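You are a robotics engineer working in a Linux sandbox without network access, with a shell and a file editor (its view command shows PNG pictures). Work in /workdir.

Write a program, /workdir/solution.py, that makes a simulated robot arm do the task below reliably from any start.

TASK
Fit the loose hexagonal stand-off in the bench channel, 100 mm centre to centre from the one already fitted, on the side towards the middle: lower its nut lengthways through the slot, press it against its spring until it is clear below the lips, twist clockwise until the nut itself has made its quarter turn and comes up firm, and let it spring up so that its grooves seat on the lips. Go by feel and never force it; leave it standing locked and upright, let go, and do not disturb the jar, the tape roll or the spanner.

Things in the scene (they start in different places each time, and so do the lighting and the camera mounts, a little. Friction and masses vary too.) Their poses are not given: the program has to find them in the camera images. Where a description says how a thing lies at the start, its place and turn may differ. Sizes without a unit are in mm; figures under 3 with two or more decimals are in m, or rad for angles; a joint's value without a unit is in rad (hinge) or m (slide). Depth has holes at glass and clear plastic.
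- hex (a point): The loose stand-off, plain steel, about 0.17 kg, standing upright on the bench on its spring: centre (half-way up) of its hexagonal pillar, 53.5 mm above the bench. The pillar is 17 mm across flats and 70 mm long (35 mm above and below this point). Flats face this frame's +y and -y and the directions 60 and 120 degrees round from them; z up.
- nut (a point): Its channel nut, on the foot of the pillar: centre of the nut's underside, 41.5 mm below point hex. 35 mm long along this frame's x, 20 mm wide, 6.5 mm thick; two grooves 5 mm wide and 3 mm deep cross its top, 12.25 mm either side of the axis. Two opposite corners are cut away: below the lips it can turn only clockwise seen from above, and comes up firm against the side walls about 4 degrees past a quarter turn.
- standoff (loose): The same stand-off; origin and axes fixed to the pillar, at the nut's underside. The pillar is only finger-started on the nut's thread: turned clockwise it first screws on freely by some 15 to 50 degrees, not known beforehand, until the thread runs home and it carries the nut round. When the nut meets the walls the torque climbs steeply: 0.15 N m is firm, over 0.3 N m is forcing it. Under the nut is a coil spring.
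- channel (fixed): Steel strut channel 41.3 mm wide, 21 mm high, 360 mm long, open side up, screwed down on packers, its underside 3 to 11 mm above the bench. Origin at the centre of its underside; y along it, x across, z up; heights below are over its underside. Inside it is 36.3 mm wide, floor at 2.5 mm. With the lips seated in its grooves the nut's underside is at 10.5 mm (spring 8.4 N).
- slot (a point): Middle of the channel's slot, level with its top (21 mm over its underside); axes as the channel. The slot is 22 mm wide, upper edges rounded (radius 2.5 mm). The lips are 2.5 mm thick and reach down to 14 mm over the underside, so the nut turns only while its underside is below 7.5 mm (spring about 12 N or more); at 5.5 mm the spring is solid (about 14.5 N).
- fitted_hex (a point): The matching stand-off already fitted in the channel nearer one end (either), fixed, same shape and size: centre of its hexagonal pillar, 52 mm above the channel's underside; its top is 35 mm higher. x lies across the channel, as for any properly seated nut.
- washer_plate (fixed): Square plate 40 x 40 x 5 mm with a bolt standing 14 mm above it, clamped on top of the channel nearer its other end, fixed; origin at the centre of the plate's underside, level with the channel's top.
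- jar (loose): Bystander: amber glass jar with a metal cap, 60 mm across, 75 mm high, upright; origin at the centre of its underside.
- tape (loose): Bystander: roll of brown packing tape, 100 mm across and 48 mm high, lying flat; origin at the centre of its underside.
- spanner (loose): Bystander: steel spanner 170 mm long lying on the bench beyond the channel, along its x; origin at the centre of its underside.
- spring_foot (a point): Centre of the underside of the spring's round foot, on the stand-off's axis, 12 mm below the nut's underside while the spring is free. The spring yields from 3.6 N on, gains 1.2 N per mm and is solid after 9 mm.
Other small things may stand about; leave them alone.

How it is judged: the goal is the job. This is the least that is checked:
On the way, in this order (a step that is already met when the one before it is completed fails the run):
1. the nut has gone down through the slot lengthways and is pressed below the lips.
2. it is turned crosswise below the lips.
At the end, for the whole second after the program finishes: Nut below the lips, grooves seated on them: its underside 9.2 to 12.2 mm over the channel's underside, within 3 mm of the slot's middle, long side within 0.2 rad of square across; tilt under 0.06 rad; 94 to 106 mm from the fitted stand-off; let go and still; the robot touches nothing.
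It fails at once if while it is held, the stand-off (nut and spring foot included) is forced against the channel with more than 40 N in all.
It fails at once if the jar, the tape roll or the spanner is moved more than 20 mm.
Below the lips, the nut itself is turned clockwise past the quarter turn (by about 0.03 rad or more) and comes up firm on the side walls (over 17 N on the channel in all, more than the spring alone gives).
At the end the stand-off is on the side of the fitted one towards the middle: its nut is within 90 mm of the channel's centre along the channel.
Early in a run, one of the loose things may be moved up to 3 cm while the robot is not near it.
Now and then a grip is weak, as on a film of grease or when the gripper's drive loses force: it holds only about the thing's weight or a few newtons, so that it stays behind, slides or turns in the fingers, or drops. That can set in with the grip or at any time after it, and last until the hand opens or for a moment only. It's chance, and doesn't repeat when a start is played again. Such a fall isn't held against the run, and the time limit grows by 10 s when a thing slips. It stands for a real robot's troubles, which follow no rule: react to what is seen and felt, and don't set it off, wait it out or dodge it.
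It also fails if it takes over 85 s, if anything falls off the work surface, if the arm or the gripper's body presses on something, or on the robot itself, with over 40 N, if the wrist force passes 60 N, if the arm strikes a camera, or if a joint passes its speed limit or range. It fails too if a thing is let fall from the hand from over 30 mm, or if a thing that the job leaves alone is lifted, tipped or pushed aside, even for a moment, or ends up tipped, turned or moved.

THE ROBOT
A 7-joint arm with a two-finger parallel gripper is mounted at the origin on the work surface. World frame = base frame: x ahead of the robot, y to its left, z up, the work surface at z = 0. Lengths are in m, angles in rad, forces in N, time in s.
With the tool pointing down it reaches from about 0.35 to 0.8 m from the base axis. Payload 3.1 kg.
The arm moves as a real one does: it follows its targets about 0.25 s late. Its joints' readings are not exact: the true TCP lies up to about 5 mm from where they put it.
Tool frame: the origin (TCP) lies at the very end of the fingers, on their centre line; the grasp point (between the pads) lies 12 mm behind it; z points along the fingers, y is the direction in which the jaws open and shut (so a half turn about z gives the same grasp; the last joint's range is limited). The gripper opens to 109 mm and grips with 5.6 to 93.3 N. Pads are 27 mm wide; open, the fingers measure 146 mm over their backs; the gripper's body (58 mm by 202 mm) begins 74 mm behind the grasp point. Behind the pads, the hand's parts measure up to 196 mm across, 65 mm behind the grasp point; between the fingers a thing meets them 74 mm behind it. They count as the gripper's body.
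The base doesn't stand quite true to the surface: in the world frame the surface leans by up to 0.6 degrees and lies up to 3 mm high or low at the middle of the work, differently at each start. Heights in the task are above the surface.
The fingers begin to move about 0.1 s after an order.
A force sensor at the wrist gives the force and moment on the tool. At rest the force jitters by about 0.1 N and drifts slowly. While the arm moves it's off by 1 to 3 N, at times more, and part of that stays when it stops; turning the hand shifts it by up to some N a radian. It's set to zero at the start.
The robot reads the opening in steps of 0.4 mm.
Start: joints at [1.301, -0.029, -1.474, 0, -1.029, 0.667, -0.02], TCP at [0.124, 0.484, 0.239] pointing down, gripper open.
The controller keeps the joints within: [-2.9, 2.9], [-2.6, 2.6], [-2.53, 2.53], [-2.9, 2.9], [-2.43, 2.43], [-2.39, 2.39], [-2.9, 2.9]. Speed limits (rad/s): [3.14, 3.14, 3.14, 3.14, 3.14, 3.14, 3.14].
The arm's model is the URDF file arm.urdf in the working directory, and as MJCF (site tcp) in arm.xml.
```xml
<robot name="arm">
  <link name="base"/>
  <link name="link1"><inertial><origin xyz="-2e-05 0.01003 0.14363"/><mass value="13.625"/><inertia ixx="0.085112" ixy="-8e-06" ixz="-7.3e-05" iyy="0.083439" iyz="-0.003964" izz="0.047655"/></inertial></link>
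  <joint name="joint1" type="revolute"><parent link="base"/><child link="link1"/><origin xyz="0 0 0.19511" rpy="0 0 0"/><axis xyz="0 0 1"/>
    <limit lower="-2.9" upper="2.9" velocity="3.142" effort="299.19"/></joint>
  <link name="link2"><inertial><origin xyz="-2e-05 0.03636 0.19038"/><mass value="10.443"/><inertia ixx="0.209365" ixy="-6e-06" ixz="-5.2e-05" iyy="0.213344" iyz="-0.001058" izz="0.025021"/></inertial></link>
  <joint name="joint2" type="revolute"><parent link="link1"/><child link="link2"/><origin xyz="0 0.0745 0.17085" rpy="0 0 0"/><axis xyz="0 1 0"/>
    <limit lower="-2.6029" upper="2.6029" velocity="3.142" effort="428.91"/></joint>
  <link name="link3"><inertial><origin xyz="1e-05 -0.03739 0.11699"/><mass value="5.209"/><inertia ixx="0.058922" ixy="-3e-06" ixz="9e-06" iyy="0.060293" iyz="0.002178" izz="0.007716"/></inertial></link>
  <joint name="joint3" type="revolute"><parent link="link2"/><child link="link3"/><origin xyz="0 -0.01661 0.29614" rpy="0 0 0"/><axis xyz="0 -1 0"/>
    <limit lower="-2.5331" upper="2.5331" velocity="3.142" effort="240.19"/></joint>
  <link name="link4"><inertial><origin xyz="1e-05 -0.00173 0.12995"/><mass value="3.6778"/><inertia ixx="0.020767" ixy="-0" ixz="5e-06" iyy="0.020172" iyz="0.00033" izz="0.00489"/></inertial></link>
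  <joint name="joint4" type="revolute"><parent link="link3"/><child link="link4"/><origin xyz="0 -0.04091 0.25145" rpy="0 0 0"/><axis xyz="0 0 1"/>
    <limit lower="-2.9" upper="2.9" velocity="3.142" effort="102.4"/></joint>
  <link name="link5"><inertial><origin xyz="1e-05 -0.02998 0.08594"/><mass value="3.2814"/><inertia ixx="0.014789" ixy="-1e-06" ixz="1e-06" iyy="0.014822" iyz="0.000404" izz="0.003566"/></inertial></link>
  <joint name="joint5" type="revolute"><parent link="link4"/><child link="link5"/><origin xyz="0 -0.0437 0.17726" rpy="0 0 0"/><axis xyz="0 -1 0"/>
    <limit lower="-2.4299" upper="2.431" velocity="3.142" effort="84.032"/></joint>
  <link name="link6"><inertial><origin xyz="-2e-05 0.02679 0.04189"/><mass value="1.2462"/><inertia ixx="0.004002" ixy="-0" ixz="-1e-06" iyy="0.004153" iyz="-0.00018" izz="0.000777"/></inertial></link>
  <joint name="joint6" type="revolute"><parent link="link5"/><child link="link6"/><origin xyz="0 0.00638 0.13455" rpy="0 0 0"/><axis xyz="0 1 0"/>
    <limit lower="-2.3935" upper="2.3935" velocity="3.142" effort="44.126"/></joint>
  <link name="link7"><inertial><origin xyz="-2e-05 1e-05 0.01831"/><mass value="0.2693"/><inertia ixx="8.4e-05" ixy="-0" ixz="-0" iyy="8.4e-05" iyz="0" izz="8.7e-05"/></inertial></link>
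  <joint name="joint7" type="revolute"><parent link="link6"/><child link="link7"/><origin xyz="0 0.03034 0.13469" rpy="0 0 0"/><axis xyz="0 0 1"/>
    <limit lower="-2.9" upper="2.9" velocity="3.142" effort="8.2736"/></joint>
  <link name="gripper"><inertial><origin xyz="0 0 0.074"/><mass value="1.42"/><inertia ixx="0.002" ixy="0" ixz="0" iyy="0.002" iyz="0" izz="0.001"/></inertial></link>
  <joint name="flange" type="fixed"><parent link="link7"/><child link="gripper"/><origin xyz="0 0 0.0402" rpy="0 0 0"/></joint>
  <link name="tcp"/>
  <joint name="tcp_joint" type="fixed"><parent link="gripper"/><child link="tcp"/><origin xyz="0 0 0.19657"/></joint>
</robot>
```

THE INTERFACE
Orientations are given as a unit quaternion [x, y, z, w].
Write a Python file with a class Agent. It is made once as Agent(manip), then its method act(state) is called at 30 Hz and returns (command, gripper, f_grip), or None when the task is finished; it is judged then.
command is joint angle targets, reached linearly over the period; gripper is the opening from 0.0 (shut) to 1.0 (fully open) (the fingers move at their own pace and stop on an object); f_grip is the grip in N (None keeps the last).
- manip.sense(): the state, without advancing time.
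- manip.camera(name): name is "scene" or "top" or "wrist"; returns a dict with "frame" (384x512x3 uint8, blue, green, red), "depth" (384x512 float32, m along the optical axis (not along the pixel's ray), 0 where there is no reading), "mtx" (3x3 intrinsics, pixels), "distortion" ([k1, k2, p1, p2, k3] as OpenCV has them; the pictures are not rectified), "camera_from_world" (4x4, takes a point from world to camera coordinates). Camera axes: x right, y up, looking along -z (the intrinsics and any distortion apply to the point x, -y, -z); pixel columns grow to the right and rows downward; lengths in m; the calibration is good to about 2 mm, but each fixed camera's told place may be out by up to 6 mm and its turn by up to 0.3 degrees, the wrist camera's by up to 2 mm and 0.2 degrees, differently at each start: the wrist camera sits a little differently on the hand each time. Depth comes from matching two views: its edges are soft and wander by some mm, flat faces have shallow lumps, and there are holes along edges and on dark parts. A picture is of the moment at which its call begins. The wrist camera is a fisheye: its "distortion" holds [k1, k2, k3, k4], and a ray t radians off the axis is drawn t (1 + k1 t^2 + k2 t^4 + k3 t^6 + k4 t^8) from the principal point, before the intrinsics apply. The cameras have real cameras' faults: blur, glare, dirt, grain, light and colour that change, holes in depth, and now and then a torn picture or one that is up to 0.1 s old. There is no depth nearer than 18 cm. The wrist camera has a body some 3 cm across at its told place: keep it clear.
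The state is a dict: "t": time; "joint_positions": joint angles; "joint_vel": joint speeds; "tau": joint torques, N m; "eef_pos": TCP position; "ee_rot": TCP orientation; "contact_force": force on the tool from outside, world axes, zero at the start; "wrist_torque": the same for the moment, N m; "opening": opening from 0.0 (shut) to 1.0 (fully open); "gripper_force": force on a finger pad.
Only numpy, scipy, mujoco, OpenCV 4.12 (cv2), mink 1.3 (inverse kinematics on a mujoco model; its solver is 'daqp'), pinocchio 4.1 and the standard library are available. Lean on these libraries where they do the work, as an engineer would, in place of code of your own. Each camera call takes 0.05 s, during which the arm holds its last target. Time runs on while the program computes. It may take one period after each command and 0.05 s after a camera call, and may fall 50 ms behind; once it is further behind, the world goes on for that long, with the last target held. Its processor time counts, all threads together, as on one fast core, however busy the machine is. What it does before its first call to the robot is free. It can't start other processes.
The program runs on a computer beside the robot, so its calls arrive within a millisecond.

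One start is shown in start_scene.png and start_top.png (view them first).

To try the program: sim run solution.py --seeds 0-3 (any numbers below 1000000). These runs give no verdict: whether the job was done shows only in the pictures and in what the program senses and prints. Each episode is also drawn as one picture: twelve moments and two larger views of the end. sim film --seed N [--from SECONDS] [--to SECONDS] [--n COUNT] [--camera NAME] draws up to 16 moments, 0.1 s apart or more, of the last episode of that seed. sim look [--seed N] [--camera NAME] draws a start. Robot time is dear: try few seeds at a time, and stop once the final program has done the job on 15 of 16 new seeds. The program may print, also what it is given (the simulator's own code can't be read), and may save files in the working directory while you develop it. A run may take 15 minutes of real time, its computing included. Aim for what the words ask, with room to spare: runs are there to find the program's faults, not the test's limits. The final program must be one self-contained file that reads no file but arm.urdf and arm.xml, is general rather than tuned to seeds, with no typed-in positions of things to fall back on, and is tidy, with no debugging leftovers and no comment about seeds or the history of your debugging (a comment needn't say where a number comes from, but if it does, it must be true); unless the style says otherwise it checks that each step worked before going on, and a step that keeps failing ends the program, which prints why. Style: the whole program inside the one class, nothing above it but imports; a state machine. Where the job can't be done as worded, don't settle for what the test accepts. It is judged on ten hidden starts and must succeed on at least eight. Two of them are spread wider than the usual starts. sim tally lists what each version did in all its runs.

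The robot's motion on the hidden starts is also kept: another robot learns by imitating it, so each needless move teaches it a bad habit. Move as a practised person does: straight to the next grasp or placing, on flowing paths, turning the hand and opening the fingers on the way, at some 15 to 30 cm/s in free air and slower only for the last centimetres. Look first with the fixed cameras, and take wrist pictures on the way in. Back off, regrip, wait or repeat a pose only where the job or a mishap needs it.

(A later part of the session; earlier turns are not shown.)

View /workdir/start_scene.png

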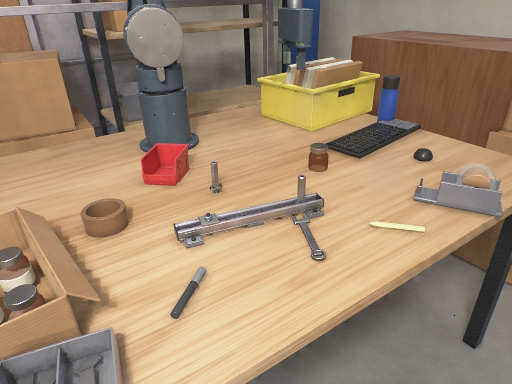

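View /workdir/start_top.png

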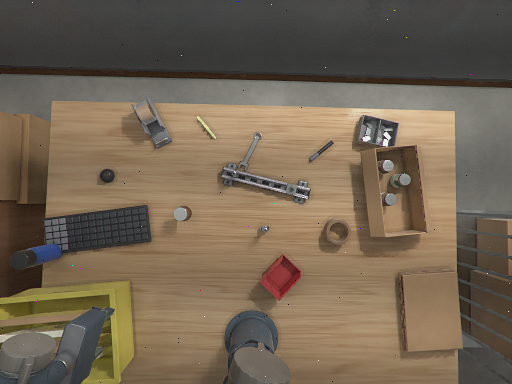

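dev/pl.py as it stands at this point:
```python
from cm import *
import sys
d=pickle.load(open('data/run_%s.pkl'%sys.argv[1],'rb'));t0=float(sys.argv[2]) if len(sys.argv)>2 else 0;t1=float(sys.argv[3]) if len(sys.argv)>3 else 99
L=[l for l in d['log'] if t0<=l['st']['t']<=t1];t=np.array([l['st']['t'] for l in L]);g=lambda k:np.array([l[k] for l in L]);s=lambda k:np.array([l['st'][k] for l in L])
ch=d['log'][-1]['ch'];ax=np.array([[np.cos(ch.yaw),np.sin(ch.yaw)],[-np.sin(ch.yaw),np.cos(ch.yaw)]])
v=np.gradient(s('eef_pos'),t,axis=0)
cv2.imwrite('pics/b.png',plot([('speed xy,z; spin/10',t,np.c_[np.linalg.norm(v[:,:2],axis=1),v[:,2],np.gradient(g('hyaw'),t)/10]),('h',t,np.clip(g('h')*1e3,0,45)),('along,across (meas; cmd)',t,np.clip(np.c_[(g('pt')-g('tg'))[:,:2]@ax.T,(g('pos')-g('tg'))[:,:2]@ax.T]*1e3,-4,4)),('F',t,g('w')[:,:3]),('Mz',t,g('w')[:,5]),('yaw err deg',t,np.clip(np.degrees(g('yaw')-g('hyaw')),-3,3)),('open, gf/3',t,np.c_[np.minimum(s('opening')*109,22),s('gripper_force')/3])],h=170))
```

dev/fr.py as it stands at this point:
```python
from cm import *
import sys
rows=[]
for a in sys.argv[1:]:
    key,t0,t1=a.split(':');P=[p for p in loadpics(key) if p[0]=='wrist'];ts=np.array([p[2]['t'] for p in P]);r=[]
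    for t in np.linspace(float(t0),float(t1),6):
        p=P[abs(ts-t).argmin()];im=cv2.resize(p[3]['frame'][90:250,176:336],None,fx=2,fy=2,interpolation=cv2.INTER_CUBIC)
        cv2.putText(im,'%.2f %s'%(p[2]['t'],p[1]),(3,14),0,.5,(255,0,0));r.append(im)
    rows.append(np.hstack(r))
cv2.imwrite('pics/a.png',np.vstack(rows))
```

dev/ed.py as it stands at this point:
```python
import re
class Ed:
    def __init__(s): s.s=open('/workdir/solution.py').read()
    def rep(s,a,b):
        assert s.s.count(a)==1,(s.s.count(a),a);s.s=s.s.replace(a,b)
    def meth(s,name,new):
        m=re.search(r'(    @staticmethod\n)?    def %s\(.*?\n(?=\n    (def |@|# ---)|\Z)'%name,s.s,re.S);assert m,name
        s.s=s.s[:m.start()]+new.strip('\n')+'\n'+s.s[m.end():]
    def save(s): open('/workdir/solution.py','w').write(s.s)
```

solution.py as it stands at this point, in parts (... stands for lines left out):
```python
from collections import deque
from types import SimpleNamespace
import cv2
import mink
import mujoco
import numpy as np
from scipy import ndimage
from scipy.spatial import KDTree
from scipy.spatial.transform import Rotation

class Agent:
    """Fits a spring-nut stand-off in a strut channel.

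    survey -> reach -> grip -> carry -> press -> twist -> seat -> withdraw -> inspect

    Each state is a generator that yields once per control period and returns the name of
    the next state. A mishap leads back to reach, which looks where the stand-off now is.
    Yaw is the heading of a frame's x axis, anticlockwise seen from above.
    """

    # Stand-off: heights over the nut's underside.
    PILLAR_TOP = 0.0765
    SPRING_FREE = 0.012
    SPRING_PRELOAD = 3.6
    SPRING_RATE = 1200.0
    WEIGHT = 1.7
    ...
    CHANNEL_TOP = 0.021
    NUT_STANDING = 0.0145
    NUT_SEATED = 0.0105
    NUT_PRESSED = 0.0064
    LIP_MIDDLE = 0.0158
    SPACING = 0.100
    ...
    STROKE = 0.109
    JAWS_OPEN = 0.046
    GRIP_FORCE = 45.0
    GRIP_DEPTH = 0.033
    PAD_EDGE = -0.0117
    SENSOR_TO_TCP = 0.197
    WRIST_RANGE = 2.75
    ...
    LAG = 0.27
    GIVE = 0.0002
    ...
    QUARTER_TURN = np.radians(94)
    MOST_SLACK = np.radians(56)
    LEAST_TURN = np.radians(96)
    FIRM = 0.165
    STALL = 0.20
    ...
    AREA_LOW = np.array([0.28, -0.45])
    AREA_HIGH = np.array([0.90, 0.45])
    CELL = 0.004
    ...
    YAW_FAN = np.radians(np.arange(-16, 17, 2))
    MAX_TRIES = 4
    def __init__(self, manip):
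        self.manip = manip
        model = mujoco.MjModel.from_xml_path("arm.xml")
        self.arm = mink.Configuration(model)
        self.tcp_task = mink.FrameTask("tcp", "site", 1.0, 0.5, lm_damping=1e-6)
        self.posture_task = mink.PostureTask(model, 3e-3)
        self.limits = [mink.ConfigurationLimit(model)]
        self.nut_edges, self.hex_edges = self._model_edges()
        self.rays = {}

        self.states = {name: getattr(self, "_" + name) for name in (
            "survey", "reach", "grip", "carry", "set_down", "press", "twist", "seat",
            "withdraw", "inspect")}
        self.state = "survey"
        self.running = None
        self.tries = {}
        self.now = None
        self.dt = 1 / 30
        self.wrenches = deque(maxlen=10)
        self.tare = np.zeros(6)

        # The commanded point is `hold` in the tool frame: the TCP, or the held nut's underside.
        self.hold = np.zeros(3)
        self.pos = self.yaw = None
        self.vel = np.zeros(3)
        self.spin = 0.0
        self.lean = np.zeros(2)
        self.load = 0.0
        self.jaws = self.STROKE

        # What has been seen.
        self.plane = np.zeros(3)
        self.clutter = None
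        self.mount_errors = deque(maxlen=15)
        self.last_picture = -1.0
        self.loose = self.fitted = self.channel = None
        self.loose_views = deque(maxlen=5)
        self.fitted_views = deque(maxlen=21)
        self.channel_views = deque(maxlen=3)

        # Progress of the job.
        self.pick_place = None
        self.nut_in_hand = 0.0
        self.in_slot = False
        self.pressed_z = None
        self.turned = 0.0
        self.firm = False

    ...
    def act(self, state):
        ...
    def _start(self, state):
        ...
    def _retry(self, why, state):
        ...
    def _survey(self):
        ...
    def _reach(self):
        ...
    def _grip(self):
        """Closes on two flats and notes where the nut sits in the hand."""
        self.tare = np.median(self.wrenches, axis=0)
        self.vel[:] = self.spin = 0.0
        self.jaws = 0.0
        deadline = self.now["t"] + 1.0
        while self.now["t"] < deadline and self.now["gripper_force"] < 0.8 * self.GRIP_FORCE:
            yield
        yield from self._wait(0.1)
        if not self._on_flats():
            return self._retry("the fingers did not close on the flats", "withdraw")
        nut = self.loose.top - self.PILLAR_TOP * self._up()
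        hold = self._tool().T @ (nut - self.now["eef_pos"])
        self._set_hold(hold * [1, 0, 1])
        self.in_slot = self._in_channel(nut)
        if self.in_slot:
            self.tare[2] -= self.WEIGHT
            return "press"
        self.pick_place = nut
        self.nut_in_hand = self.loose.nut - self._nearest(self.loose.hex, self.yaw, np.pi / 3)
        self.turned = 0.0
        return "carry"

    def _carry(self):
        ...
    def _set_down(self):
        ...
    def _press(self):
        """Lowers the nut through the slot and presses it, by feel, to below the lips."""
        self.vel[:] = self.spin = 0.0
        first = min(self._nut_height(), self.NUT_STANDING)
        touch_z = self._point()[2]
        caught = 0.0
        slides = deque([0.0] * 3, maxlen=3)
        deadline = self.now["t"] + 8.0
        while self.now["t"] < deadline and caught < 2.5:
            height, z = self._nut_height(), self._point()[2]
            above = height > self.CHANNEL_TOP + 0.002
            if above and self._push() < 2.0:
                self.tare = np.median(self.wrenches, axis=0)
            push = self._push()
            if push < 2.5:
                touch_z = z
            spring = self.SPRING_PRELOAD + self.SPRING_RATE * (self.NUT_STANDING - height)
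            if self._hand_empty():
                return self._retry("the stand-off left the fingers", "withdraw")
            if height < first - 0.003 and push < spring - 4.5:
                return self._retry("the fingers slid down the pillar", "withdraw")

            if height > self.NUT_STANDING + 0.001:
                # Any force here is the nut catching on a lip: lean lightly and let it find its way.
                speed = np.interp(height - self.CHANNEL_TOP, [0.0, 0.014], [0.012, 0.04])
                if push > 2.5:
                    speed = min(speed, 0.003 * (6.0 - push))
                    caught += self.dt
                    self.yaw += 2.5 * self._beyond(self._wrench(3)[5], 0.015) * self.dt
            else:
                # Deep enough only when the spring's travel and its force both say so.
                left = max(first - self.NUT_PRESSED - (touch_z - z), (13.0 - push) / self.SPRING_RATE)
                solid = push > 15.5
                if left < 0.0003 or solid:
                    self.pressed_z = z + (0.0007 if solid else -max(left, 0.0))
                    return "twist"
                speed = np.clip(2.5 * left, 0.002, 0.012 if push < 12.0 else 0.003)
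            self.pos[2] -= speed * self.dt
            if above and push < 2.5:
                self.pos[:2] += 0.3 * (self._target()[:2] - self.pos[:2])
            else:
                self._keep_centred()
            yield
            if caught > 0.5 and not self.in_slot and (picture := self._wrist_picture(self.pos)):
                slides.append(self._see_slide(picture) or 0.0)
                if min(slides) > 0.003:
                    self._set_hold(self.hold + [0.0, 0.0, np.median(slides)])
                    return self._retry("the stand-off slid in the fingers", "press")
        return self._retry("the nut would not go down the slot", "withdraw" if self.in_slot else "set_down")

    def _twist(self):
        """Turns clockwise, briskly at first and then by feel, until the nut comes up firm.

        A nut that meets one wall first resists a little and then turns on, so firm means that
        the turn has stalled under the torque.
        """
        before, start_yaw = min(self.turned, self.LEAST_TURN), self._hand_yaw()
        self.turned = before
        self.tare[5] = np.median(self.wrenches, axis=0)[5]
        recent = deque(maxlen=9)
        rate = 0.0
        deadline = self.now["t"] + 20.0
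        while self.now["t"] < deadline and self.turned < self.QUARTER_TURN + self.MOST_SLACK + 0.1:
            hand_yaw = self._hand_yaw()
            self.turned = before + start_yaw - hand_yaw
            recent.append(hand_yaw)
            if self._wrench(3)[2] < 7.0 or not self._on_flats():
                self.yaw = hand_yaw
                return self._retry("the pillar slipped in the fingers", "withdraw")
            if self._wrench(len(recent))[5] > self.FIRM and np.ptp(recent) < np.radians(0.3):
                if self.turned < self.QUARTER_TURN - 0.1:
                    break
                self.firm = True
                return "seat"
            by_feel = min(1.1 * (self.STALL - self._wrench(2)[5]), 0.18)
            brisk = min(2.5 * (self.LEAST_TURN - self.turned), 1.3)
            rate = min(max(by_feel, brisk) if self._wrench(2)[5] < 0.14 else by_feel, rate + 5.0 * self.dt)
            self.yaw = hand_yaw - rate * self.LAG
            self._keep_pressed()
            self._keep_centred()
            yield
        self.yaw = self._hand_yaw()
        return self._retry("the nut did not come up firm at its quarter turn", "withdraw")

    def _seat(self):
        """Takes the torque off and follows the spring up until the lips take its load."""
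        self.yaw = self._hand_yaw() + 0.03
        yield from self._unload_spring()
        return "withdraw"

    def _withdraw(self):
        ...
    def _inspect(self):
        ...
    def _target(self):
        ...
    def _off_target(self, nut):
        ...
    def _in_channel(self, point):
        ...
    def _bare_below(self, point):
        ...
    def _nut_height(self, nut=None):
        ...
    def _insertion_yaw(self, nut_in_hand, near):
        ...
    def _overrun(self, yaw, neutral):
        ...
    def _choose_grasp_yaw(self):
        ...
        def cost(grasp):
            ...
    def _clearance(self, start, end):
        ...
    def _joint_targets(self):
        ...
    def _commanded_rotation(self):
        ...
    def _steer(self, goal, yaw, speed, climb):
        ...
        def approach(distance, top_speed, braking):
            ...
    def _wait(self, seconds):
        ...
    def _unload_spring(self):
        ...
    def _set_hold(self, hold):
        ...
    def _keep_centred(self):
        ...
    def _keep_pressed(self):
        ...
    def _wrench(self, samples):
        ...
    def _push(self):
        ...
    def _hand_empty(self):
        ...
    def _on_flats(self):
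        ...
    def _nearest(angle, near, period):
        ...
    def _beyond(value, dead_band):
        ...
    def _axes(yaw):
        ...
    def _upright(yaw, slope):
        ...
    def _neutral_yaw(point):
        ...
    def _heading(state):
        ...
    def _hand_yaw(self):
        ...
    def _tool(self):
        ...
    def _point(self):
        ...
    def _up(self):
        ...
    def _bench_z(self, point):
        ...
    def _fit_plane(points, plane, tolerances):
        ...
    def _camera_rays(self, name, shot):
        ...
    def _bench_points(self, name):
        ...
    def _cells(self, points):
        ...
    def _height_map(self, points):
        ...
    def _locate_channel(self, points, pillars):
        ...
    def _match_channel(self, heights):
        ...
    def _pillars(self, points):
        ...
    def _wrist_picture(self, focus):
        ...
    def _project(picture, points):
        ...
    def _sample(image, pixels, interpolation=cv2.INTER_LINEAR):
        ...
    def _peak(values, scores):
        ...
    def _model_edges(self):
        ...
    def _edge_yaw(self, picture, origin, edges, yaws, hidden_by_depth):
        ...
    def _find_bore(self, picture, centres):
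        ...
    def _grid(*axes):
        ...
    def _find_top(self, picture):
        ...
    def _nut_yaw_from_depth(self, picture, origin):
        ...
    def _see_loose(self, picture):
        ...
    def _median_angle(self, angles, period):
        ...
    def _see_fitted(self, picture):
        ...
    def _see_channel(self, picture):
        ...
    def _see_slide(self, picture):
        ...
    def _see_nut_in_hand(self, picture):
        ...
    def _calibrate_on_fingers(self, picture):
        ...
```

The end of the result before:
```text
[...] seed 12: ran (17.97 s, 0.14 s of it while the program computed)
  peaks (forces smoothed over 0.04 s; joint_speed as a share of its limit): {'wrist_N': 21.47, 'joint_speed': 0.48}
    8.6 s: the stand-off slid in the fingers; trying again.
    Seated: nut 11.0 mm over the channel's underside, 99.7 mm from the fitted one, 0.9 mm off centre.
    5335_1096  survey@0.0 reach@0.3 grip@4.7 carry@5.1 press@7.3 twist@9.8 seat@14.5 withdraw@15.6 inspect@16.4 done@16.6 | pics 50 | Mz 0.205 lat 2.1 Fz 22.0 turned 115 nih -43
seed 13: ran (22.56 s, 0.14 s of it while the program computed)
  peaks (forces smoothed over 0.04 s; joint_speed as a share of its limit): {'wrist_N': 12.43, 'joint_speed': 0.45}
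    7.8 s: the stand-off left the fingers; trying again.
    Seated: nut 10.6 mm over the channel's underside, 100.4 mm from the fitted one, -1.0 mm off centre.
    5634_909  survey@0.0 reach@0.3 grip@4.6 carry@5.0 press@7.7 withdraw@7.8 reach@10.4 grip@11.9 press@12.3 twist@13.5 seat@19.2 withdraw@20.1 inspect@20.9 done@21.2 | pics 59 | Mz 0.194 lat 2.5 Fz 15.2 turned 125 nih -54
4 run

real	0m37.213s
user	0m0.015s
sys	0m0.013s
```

```bash
cd /workdir; python dev/pl.py 5335_1096 6.5 16; cp pics/b.png pics/c.png;  python dev/pl.py 5634_909 6.5 14; python -c "
import cv2,numpy as np
a,b=cv2.imread('pics/c.png'),cv2.imread('pics/b.png');r=np.r_[170:340,510:850,1020:1190];cv2.imwrite('pics/b.png',np.vstack([a[r],b[r]]))"; sim film --seed 11 --from 8.9 --to 10.4 --n 16 --camera scene
```

View /workdir/pics/b.png

```text
picture: /workdir/pics/part_1_11.png
```

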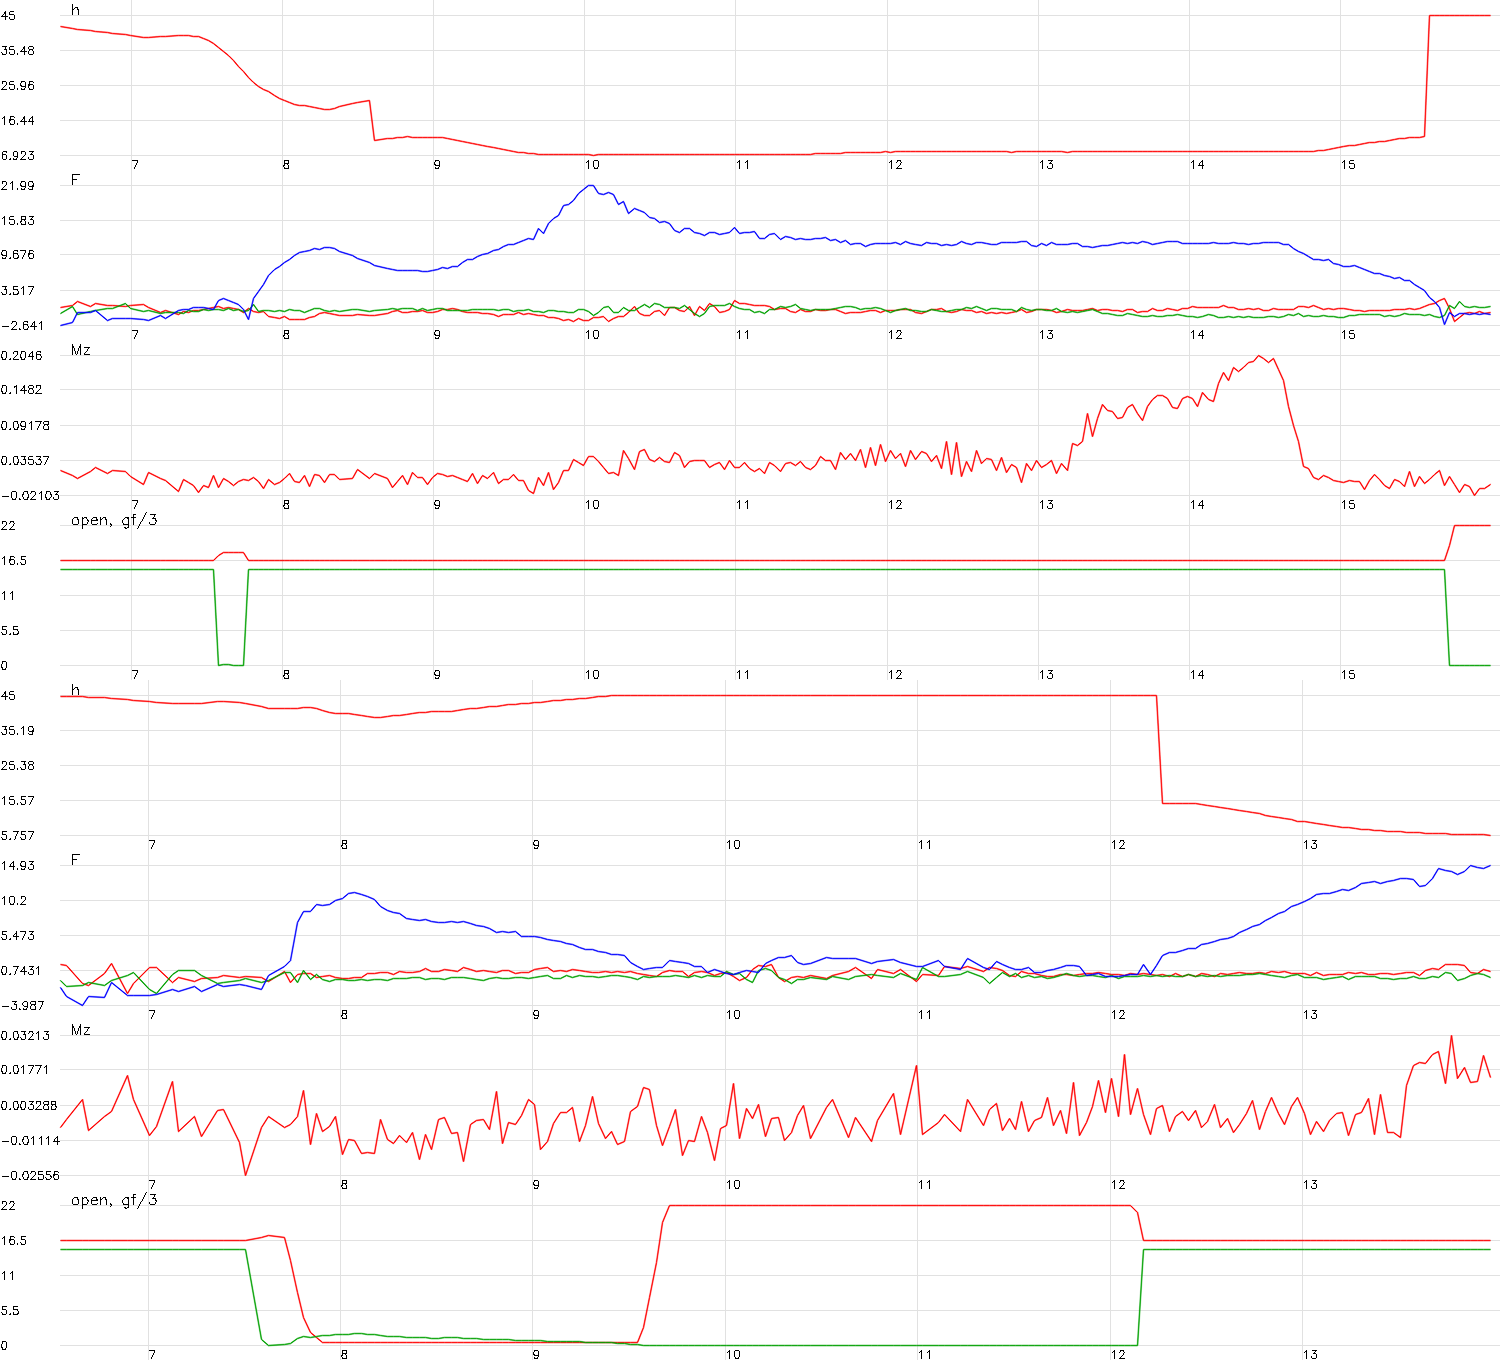

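View /workdir/pics/part_1_11.png

```bash
cd /workdir; python dev/fr.py 5241_931:10:13.5; python dev/pl.py 5241_931 8 11
```

View /workdir/pics/a.png

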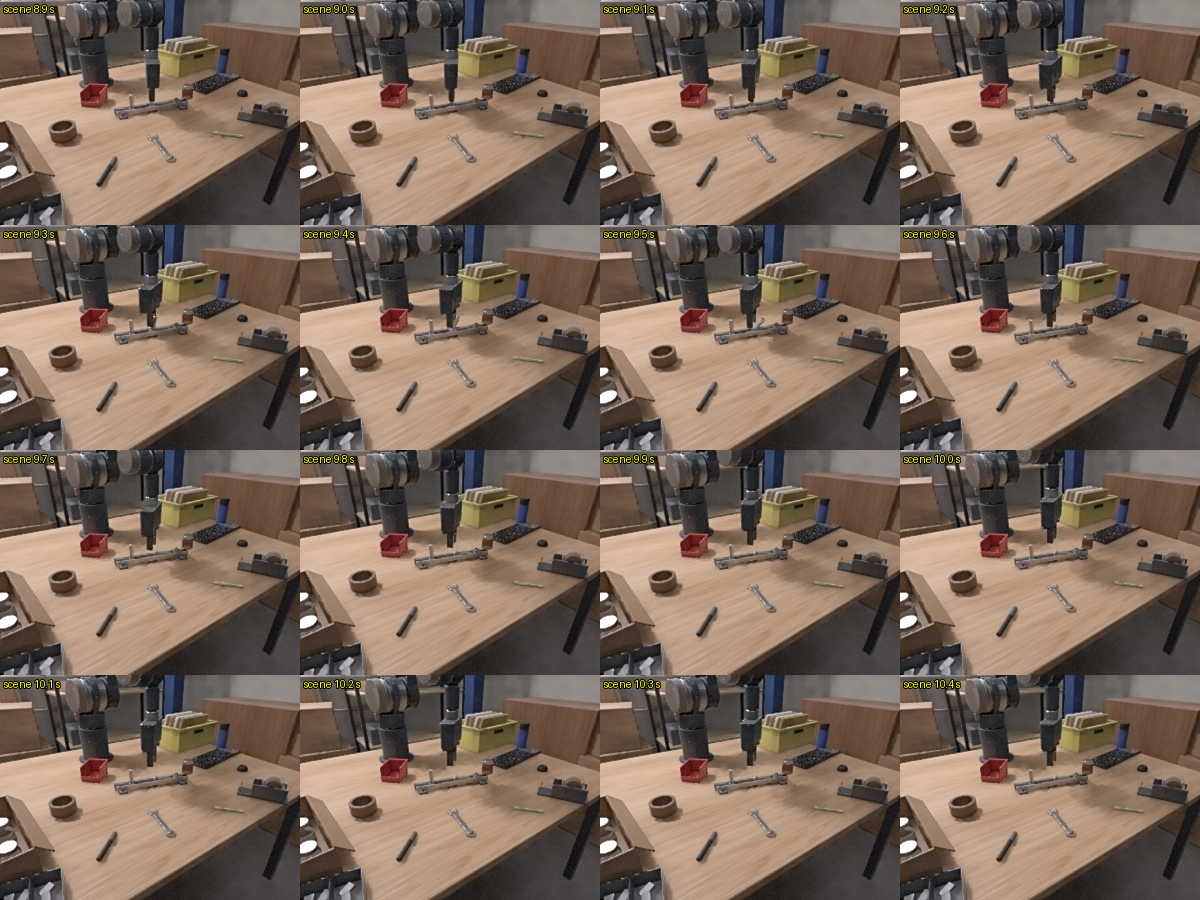

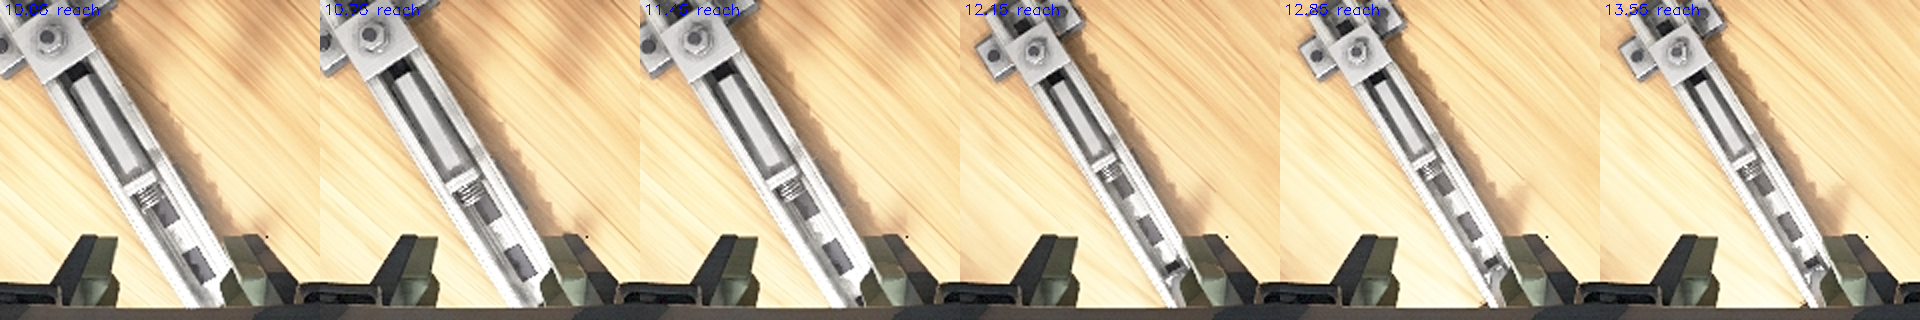

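```bash
cd /workdir; cat > dev/e6.py <<'E'
from ed import *
e=Ed()
e.rep('''    def _seat(self):''','''    def _stand(self):
        """After a slip the spring may have thrown the stand-off up: lowers it until it stands."""
        limit = self.pos[2] - 0.012
        while self._push() < 2.5 and self.pos[2] > limit:
            self.pos[2] -= 0.012 * self.dt
            self._keep_centred()
            yield
        return "withdraw"

    def _seat(self):''')
e.rep('''"the fingers slid down the pillar", "withdraw"''','''"the fingers slid down the pillar", "stand"''')
e.rep('''"the pillar slipped in the fingers", "withdraw"''','''"the pillar slipped in the fingers", "stand"''')
e.rep('''            "survey", "reach", "grip", "carry", "set_down", "press", "twist", "seat",
            "withdraw", "inspect")}''','''            "survey", "reach", "grip", "carry", "press", "twist", "seat", "withdraw", "inspect",
            "set_down", "stand")}''')
e.rep("speed = np.clip(2.5 * left, 0.002, 0.012 if push < 12.0 else 0.003)","speed = np.clip(2.5 * left, 0.002, np.interp(push, [9.0, 12.0], [0.012, 0.004]))")
e.rep('''            by_feel = min(1.1 * (self.STALL - self._wrench(2)[5]), 0.18)
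            brisk = min(2.5 * (self.LEAST_TURN - self.turned), 1.3)
            rate = min(max(by_feel, brisk) if self._wrench(2)[5] < 0.14 else by_feel, rate + 5.0 * self.dt)
''','''            torque = self._wrench(2)[5]
            wanted = min(1.1 * (self.STALL - torque), 0.18)
            if torque < 0.14:
                wanted = max(wanted, min(2.5 * (self.LEAST_TURN - self.turned), 1.3))
            if self._wrench(4)[2] > 18.0:
                wanted = min(wanted, 0.0)
            rate = min(wanted, rate + 5.0 * self.dt)
''')
e.rep("self.in_slot = self._in_channel(nut)\n","self.in_slot = self._in_channel(nut) and self._nut_height(nut) < self.NUT_STANDING + 0.003\n")
e.rep("        self.pick_place = nut\n","        if self.pick_place is None or self._bare_below(nut):\n            self.pick_place = nut\n")
e.rep('''    the next state. A mishap leads back to reach, which looks where the stand-off now is.
''','''    the next state. After a mishap the stand-off is let go upright (set_down, stand, withdraw)
    and reach looks where it now is.
''')
e.save()
E
cd dev; python e6.py; cd ..; sed -n 1,520p solution.py; awk 'length>110' solution.py
```

```text
from collections import deque
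from types import SimpleNamespace

import cv2
import mink
import mujoco
import numpy as np
from scipy import ndimage
from scipy.spatial import KDTree
from scipy.spatial.transform import Rotation


class Agent:
    """Fits a spring-nut stand-off in a strut channel.

    survey -> reach -> grip -> carry -> press -> twist -> seat -> withdraw -> inspect

    Each state is a generator that yields once per control period and returns the name of
    the next state. After a mishap the stand-off is let go upright (set_down, stand, withdraw)
    and reach looks where it now is.
    Yaw is the heading of a frame's x axis, anticlockwise seen from above.
    """

    # Stand-off: heights over the nut's underside.
    PILLAR_TOP = 0.0765
    SPRING_FREE = 0.012
    SPRING_PRELOAD = 3.6
    SPRING_RATE = 1200.0
    WEIGHT = 1.7
    # Channel: its own top, and the nut's underside at each stage, over the channel's underside.
    CHANNEL_TOP = 0.021
    NUT_STANDING = 0.0145
    NUT_SEATED = 0.0105
    NUT_PRESSED = 0.0064
    LIP_MIDDLE = 0.0158
    SPACING = 0.100
    # Hand.
    STROKE = 0.109
    JAWS_OPEN = 0.046
    GRIP_FORCE = 45.0
    GRIP_DEPTH = 0.033
    PAD_EDGE = -0.0117
    SENSOR_TO_TCP = 0.197
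    WRIST_RANGE = 2.75
    # Arm: how late it follows, and how far it gives outwards per newton pushed down.
    LAG = 0.27
    GIVE = 0.0002
    # Twist.
    QUARTER_TURN = np.radians(94)
    MOST_SLACK = np.radians(56)
    LEAST_TURN = np.radians(96)
    FIRM = 0.165
    STALL = 0.20
    # Part of the bench searched with the fixed cameras, and the cell of its height map.
    AREA_LOW = np.array([0.28, -0.45])
    AREA_HIGH = np.array([0.90, 0.45])
    CELL = 0.004
    # Turns tried around a guessed yaw when matching edges.
    YAW_FAN = np.radians(np.arange(-16, 17, 2))
    MAX_TRIES = 4

    def __init__(self, manip):
        self.manip = manip
        model = mujoco.MjModel.from_xml_path("arm.xml")
        self.arm = mink.Configuration(model)
        self.tcp_task = mink.FrameTask("tcp", "site", 1.0, 0.5, lm_damping=1e-6)
        self.posture_task = mink.PostureTask(model, 3e-3)
        self.limits = [mink.ConfigurationLimit(model)]
        self.nut_edges, self.hex_edges = self._model_edges()
        self.rays = {}

        self.states = {name: getattr(self, "_" + name) for name in (
            "survey", "reach", "grip", "carry", "press", "twist", "seat", "withdraw", "inspect",
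            "set_down", "stand")}
        self.state = "survey"
        self.running = None
        self.tries = {}
        self.now = None
        self.dt = 1 / 30
        self.wrenches = deque(maxlen=10)
        self.tare = np.zeros(6)

        # The commanded point is `hold` in the tool frame: the TCP, or the held nut's underside.
        self.hold = np.zeros(3)
        self.pos = self.yaw = None
        self.vel = np.zeros(3)
        self.spin = 0.0
        self.lean = np.zeros(2)
        self.load = 0.0
        self.jaws = self.STROKE

        # What has been seen.
        self.plane = np.zeros(3)
        self.clutter = None
        self.mount_errors = deque(maxlen=15)
        self.last_picture = -1.0
        self.loose = self.fitted = self.channel = None
        self.loose_views = deque(maxlen=5)
        self.fitted_views = deque(maxlen=21)
        self.channel_views = deque(maxlen=3)

        # Progress of the job.
        self.pick_place = None
        self.nut_in_hand = 0.0
        self.in_slot = False
        self.pressed_z = None
        self.turned = 0.0
        self.firm = False

    # ------------------------------------------------------------------ state machine

    def act(self, state):
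        if self.now is None:
            self._start(state)
        else:
            self.dt = min(state["t"] - self.now["t"], 0.12)
        self.now = state
        self.wrenches.append(np.r_[state["contact_force"], state["wrist_torque"]])
        while self.state in self.states:
            if self.running is None:
                self.running = self.states[self.state]()
            try:
                next(self.running)
                return self._joint_targets(), self.jaws / self.STROKE, self.GRIP_FORCE
            except StopIteration as finished:
                self.state, self.running = finished.value, None
        return None

    def _start(self, state):
        self.arm.update(np.array(state["joint_positions"]))
        self.posture_task.set_target_from_configuration(self.arm)
        self.pos = np.array(state["eef_pos"])
        self.yaw = self._nearest(self._heading(state), self._neutral_yaw(self.pos), 2 * np.pi)

    def _retry(self, why, state):
        """Goes to `state` after a mishap, or ends the job if that mishap keeps coming back."""
        self.tries[why] = self.tries.get(why, 0) + 1
        if self.tries[why] >= self.MAX_TRIES:
            print(f"Giving up at {self.now['t']:.1f} s: {why}, {self.MAX_TRIES} times.")
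            return "failed"
        print(f"{self.now['t']:.1f} s: {why}; trying again.")
        return state

    # ------------------------------------------------------------------ states

    def _survey(self):
        """Finds the channel and both stand-offs roughly with the fixed cameras."""
        (top, plane), (scene, _) = self._bench_points("top"), self._bench_points("scene")
        points = np.vstack([top, scene])
        pillars = self._pillars(points)
        if not self.fitted_views:
            self.plane = plane
            if not self._locate_channel(points, pillars):
                yield from self._wait(0.2)
                return self._retry("the channel and its fitted stand-off were not found", "survey")
        loose = [pillar for pillar in pillars
                 if np.linalg.norm(pillar - self.fitted) > 0.035 and 0.33 < np.linalg.norm(pillar) < 0.82]
        if not loose:
            yield from self._wait(0.2)
            return self._retry("no upright loose stand-off is in sight (it may have fallen over)", "survey")
        if self.clutter is None:
            self.clutter = top[np.linalg.norm(top[:, :2] - loose[0], axis=1) > 0.03]
        top_z = self._bench_z(loose[0]) + self.SPRING_FREE + self.PILLAR_TOP
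        self.loose = SimpleNamespace(top=np.r_[loose[0], top_z], hex=None, nut=None)
        yield
        return "reach"

    def _reach(self):
        """Sweeps in and down around the pillar, refining its pose from the wrist camera."""
        self.loose_views.clear()
        self.jaws = self.JAWS_OPEN
        start_z = self.pos[2]
        span = max(np.linalg.norm(self.loose.top[:2] - self.pos[:2]), 0.1)
        arrival = self.now["t"] + span / 0.25 + 0.6
        deadline = arrival + 3.0
        grasp_yaw = None
        while self.now["t"] < deadline:
            top = self.loose.top
            gap = np.linalg.norm(top[:2] - self.pos[:2])
            miss = np.linalg.norm(top[:2] - self._point()[:2])
            over = self._point()[2] - top[2]
            views = len(self.loose_views)
            if grasp_yaw is not None:
                grasp_yaw = self._nearest(self.loose.hex, grasp_yaw, np.pi / 3)
            elif views >= 3:
                grasp_yaw = self._choose_grasp_yaw()
            lined_up = (grasp_yaw is not None and views >= 4 and miss < 0.009
                        and abs(grasp_yaw - self._hand_yaw()) < 0.15)

            if lined_up:
                deadline = max(deadline, min(self.now["t"] + 1.0, arrival + 6.0))
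                goal = top - self.GRIP_DEPTH * self._up()
                if np.linalg.norm(goal - self._point()) < 0.002:
                    return "grip"
            else:
                hover = top[2] + 0.018
                rise = max(start_z - hover, 0.0) * np.sqrt(min(gap / span, 1.0))
                if not views and self.now["t"] > arrival:
                    rise = 0.09  # From higher up the fingers hide less.
                goal = np.r_[top[:2], hover + rise]
            if grasp_yaw is not None:
                yaw = grasp_yaw
            else:
                yaw = self._neutral_yaw(self.pos) if gap > 0.02 else self.yaw
            self._steer(goal, yaw, speed=0.27, climb=0.15 if over > 0.03 else 0.09)
            yield
            if gap < 0.4 and over > -0.004 and (picture := self._wrist_picture(top)):
                self._calibrate_on_fingers(picture)
                self._see_fitted(picture)
                self._see_channel(picture)
                self._see_loose(picture)
        return self._retry("the stand-off was not seen from the wrist", "survey")

    def _grip(self):
        """Closes on two flats and notes where the nut sits in the hand."""
        self.tare = np.median(self.wrenches, axis=0)
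        self.vel[:] = self.spin = 0.0
        self.jaws = 0.0
        deadline = self.now["t"] + 1.0
        while self.now["t"] < deadline and self.now["gripper_force"] < 0.8 * self.GRIP_FORCE:
            yield
        yield from self._wait(0.1)
        if not self._on_flats():
            return self._retry("the fingers did not close on the flats", "withdraw")
        nut = self.loose.top - self.PILLAR_TOP * self._up()
        hold = self._tool().T @ (nut - self.now["eef_pos"])
        self._set_hold(hold * [1, 0, 1])
        self.in_slot = self._in_channel(nut) and self._nut_height(nut) < self.NUT_STANDING + 0.003
        if self.in_slot:
            self.tare[2] -= self.WEIGHT
            return "press"
        if self.pick_place is None or self._bare_below(nut):
            self.pick_place = nut
        self.nut_in_hand = self.loose.nut - self._nearest(self.loose.hex, self.yaw, np.pi / 3)
        self.turned = 0.0
        return "carry"

    def _carry(self):
        """Lifts the stand-off and brings it over the slot, nut lengthways, watching it on the way."""
        start = self._point()
        clear_z = self._clearance(start, self._target())
        yaw = self._insertion_yaw(self.nut_in_hand, self.yaw)
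        nut_yaws = deque([self.nut_in_hand] * 4, maxlen=15)
        slides = deque([0.0] * 3, maxlen=3)
        close_views = 0
        deadline = self.now["t"] + 6.0
        while self.now["t"] < deadline:
            target, nut = self._target(), self._point()
            yaw = self._nearest(self.channel.yaw - self.nut_in_hand, yaw, np.pi)
            miss = np.linalg.norm(target[:2] - nut[:2])
            hover = target[2] + self.SPRING_FREE + 0.006
            if (miss < 0.0015 and abs(yaw - self._hand_yaw()) < 0.03 and abs(nut[2] - hover) < 0.012
                    and close_views >= 2 and len(self.fitted_views) >= 3):
                if min(slides) > 0.0025:
                    self._set_hold(self.hold + [0.0, 0.0, np.median(slides)])
                self.tare = np.median(self.wrenches, axis=0)
                return "press"
            height = np.interp(miss, [0.005, 0.03], [hover, max(clear_z, hover)])
            lifted = np.clip((nut[2] - start[2] - 0.003) / max(height - start[2] - 0.015, 0.005), 0, 1)
            self._steer(np.r_[target[:2], height], yaw if lifted > 0 else self.yaw,
                        speed=0.22 * lifted, climb=0.15)
            yield
            if self._hand_empty():
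                return self._retry("the stand-off left the fingers", "withdraw")
            if not (picture := self._wrist_picture(target)):
                continue
            self._see_fitted(picture)
            close_views += self._see_channel(picture) and miss < 0.015
            if (slide := self._see_slide(picture)) is not None:
                slides.append(slide)
            if np.median(slides) > 0.005:
                self._set_hold(self.hold + [0.0, 0.0, max(slides)])
                slides.extend([0.0] * 3)
                if self._bare_below(self.pos):
                    return self._retry("the stand-off slid in the fingers", "set_down")
            nut_yaws.append(self._see_nut_in_hand(picture))
            self.nut_in_hand = np.median(nut_yaws)
        return self._retry("the slot was not seen from the wrist", "set_down")

    def _set_down(self):
        """Stands the stand-off on the bench to grip it afresh: right below, or else where it was."""
        self.load = 0.0
        place = self.pos[:2].copy()
        deadline = self.now["t"] + 8.0
        if not self._bare_below(place):
            place = self.pick_place[:2]
            clear_z = self._clearance(self._point(), self.pick_place) + 0.015
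            while self.now["t"] < deadline and np.linalg.norm(place - self._point()[:2]) > 0.01:
                lifted = self._point()[2] > clear_z - 0.01
                self._steer(np.r_[place, clear_z], self.yaw, speed=0.2 * lifted, climb=0.15)
                yield
        goal = np.r_[place, self._bench_z(place) + self.SPRING_FREE]
        while self.now["t"] < deadline and self._point()[2] > goal[2] + 0.001 and self._push() < 5.0:
            climb = np.interp(self.pos[2] - goal[2], [0.015, 0.04], [0.04, 0.15])
            self._steer(goal, self.yaw, speed=0.1, climb=climb)
            yield
        self.pos[2], self.vel[:] = self._point()[2], 0.0
        return "withdraw"

    def _press(self):
        """Lowers the nut through the slot and presses it, by feel, to below the lips."""
        self.vel[:] = self.spin = 0.0
        first = min(self._nut_height(), self.NUT_STANDING)
        touch_z = self._point()[2]
        caught = 0.0
        slides = deque([0.0] * 3, maxlen=3)
        deadline = self.now["t"] + 8.0
        while self.now["t"] < deadline and caught < 2.5:
            height, z = self._nut_height(), self._point()[2]
            above = height > self.CHANNEL_TOP + 0.002
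            if above and self._push() < 2.0:
                self.tare = np.median(self.wrenches, axis=0)
            push = self._push()
            if push < 2.5:
                touch_z = z
            spring = self.SPRING_PRELOAD + self.SPRING_RATE * (self.NUT_STANDING - height)
            if self._hand_empty():
                return self._retry("the stand-off left the fingers", "withdraw")
            if height < first - 0.003 and push < spring - 4.5:
                return self._retry("the fingers slid down the pillar", "stand")

            if height > self.NUT_STANDING + 0.001:
                # Any force here is the nut catching on a lip: lean lightly and let it find its way.
                speed = np.interp(height - self.CHANNEL_TOP, [0.0, 0.014], [0.012, 0.04])
                if push > 2.5:
                    speed = min(speed, 0.003 * (6.0 - push))
                    caught += self.dt
                    self.yaw += 2.5 * self._beyond(self._wrench(3)[5], 0.015) * self.dt
            else:
                # Deep enough only when the spring's travel and its force both say so.
                left = max(first - self.NUT_PRESSED - (touch_z - z), (13.0 - push) / self.SPRING_RATE)
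                solid = push > 15.5
                if left < 0.0003 or solid:
                    self.pressed_z = z + (0.0007 if solid else -max(left, 0.0))
                    return "twist"
                speed = np.clip(2.5 * left, 0.002, np.interp(push, [9.0, 12.0], [0.012, 0.004]))
            self.pos[2] -= speed * self.dt
            if above and push < 2.5:
                self.pos[:2] += 0.3 * (self._target()[:2] - self.pos[:2])
            else:
                self._keep_centred()
            yield
            if caught > 0.5 and not self.in_slot and (picture := self._wrist_picture(self.pos)):
                slides.append(self._see_slide(picture) or 0.0)
                if min(slides) > 0.003:
                    self._set_hold(self.hold + [0.0, 0.0, np.median(slides)])
                    return self._retry("the stand-off slid in the fingers", "press")
        return self._retry("the nut would not go down the slot", "withdraw" if self.in_slot else "set_down")

    def _twist(self):
        """Turns clockwise, briskly at first and then by feel, until the nut comes up firm.

        A nut that meets one wall first resists a little and then turns on, so firm means that
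        the turn has stalled under the torque.
        """
        before, start_yaw = min(self.turned, self.LEAST_TURN), self._hand_yaw()
        self.turned = before
        self.tare[5] = np.median(self.wrenches, axis=0)[5]
        recent = deque(maxlen=9)
        rate = 0.0
        deadline = self.now["t"] + 20.0
        while self.now["t"] < deadline and self.turned < self.QUARTER_TURN + self.MOST_SLACK + 0.1:
            hand_yaw = self._hand_yaw()
            self.turned = before + start_yaw - hand_yaw
            recent.append(hand_yaw)
            if self._wrench(3)[2] < 7.0 or not self._on_flats():
                self.yaw = hand_yaw
                return self._retry("the pillar slipped in the fingers", "stand")
            if self._wrench(len(recent))[5] > self.FIRM and np.ptp(recent) < np.radians(0.3):
                if self.turned < self.QUARTER_TURN - 0.1:
                    break
                self.firm = True
                return "seat"
            torque = self._wrench(2)[5]
            wanted = min(1.1 * (self.STALL - torque), 0.18)
            if torque < 0.14:
                wanted = max(wanted, min(2.5 * (self.LEAST_TURN - self.turned), 1.3))
            if self._wrench(4)[2] > 18.0:
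                wanted = min(wanted, 0.0)
            rate = min(wanted, rate + 5.0 * self.dt)
            self.yaw = hand_yaw - rate * self.LAG
            self._keep_pressed()
            self._keep_centred()
            yield
        self.yaw = self._hand_yaw()
        return self._retry("the nut did not come up firm at its quarter turn", "withdraw")

    def _stand(self):
        """After a slip the spring may have thrown the stand-off up: lowers it until it stands."""
        limit = self.pos[2] - 0.012
        while self._push() < 2.5 and self.pos[2] > limit:
            self.pos[2] -= 0.012 * self.dt
            self._keep_centred()
            yield
        return "withdraw"

    def _seat(self):
        """Takes the torque off and follows the spring up until the lips take its load."""
        self.yaw = self._hand_yaw() + 0.03
        yield from self._unload_spring()
        return "withdraw"

    def _withdraw(self):
        """Lets go and rises until the wrist camera can measure the pillar's top."""
        if self.hold.any():
            yield from self._unload_spring()
            self.loose.top = self._point() + self.PILLAR_TOP * self._up()
            self._set_hold(np.zeros(3))
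        self.jaws, self.load = self.JAWS_OPEN, 0.0
        deadline = self.now["t"] + 0.8
        while self.now["t"] < deadline and self.now["opening"] * self.STROKE < 0.026:
            yield
        goal = np.r_[self.pos[:2], max(self.loose.top[2] + 0.035, self.pos[2])]
        while self._point()[2] < goal[2] - 0.02:
            self._steer(goal, self.yaw, speed=0.05, climb=0.18)
            yield
        return "inspect" if self.firm else "reach"

    def _inspect(self):
        """Checks by eye that the stand-off stands seated at its place."""
        self.loose_views.clear()
        goal = np.r_[self.pos[:2], self.loose.top[2] + 0.035]
        deadline = self.now["t"] + 2.0
        while len(self.loose_views) < 3 and self.now["t"] < deadline:
            self._steer(goal, self.yaw, speed=0.05, climb=0.18)
            yield
            if picture := self._wrist_picture(self.loose.top):
                self._see_fitted(picture)
                self._see_channel(picture)
                self._see_loose(picture)
        if len(self.loose_views) < 3:
            return self._retry("the stand-off was not seen after letting go", "inspect")
        nut = self.loose.top - self.PILLAR_TOP * self._up()
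        height, (along, across) = self._nut_height(nut), self._off_target(nut)
        if abs(height - self.NUT_SEATED) > 0.0016 or abs(along) > 0.005 or abs(across) > 0.004:
            self.firm = False
            return self._retry("the nut is not seated at its place", "reach")
        print(f"Seated: nut {height * 1e3:.1f} mm over the channel's underside, "
              f"{(self.SPACING + along) * 1e3:.1f} mm from the fitted one, {across * 1e3:.1f} mm off centre.")
        return "done"

    # ------------------------------------------------------------------ planning

    def _target(self):
        """The place for the nut, in the middle of the slot and level with the channel's top."""
        along = self._axes(self.channel.yaw)[0]
        point = self.channel.point
        xy = point[:2] + along * ((self.fitted - point[:2]) @ along + self.SPACING)
        return np.r_[xy, point[2] + self.plane[:2] @ (xy - point[:2])]

    def _off_target(self, nut):
        """How far a point lies from the target, along the channel and across it."""
        return np.array(self._axes(self.channel.yaw)) @ (nut - self._target())[:2]

    def _in_channel(self, point):
        return bool(np.all(abs(self._off_target(point)) < [0.1, 0.008]))

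    def _bare_below(self, point):
        near = np.linalg.norm(self.clutter[:, :2] - point[:2], axis=1) < 0.04
        return np.sum(self.clutter[near, 2] > 0.012) < 5

    def _nut_height(self, nut=None):
        nut = self._point() if nut is None else nut
        return nut[2] - self._target()[2] + self.CHANNEL_TOP

    def _insertion_yaw(self, nut_in_hand, near):
        """The hand's yaw that lays the nut along the slot and leaves the wrist most fit to twist."""
        neutral = self._neutral_yaw(self._target())
        yaw = self._nearest(self.channel.yaw - nut_in_hand, near, np.pi)
        return min((yaw - np.pi, yaw, yaw + np.pi), key=lambda y: self._overrun(y, neutral))

    def _overrun(self, yaw, neutral):
        """How far a twist from `yaw` may pass the last joint's range; negative if it stays inside."""
        to_turn = self.QUARTER_TURN + self.MOST_SLACK - min(self.turned, self.LEAST_TURN)
        return max(yaw - neutral, neutral - yaw + to_turn) - self.WRIST_RANGE

    def _choose_grasp_yaw(self):
        """The grasp on flats with least turning that leaves room for the fingers and for the twist."""
        neutral = self._neutral_yaw(self._target())
        tall = self.clutter[self.clutter[:, 2] > 0.05, :2] - self.loose.top[:2]

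        def cost(grasp):
            insert = grasp
            if not self._in_channel(self.loose.top):
                insert = self._insertion_yaw(self.loose.nut - grasp, grasp)
            overrun = max(self._overrun(insert, neutral) + 0.1, 0.0)
            crowded = np.all(abs(tall @ np.array(self._axes(grasp)).T) < [0.025, 0.055], axis=1).sum()
            return 1.2 * abs(grasp - self.yaw) + abs(insert - grasp) + 50 * overrun + 0.5 * crowded

        nearest = self._nearest(self.loose.hex, self.yaw, np.pi / 3)
        return min(nearest + np.arange(-2, 3) * np.pi / 3, key=cost)

    def _clearance(self, start, end):
        """Height of the nut at which the spring's foot clears everything between two points."""
        path = end[:2] - start[:2]
        offset = self.clutter[:, :2] - start[:2]
        share = np.clip(offset @ path / max(path @ path, 1e-9), 0, 1)
        near = np.linalg.norm(offset - share[:, None] * path, axis=1) < 0.045
        heights = np.sort(self.clutter[near, 2])
        highest = heights[-3] if len(heights) >= 3 else 0.0
        return max(self._bench_z(end) + highest, self._target()[2]) + self.SPRING_FREE + 0.01

    # ------------------------------------------------------------------ motion and feel

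    def _joint_targets(self):
        self.lean += np.clip(self.plane[:2] - self.lean, -0.0005, 0.0005) * (not self.hold.any())
        rotation = self._commanded_rotation()
        tcp = self.pos - rotation @ self.hold
        tcp[:2] *= 1 - self.GIVE * self.load / np.linalg.norm(tcp[:2])
        self.tcp_task.set_target(mink.SE3.from_rotation_and_translation(mink.SO3.from_matrix(rotation), tcp))
        for _ in range(3):
            step = mink.solve_ik(self.arm, [self.tcp_task, self.posture_task], 1.0, "daqp",
                                 damping=1e-8, limits=self.limits)
            self.arm.integrate_inplace(step, 1.0)
        return self.arm.q.copy()

    def _commanded_rotation(self):
        return self._upright(self.yaw, self.lean) @ np.diag([1.0, -1.0, -1.0])

    def _steer(self, goal, yaw, speed, climb):
        tips = [(self.PAD_EDGE, side * (half + y), 0.0) for side in (-1, 1) for y in np.linspace(0.002, 0.006, 6)]
        faces = [(self.PAD_EDGE + 0.002, side * half, -z) for side in (-1, 1) for z in np.linspace(0.002, 0.012, 6)]
```

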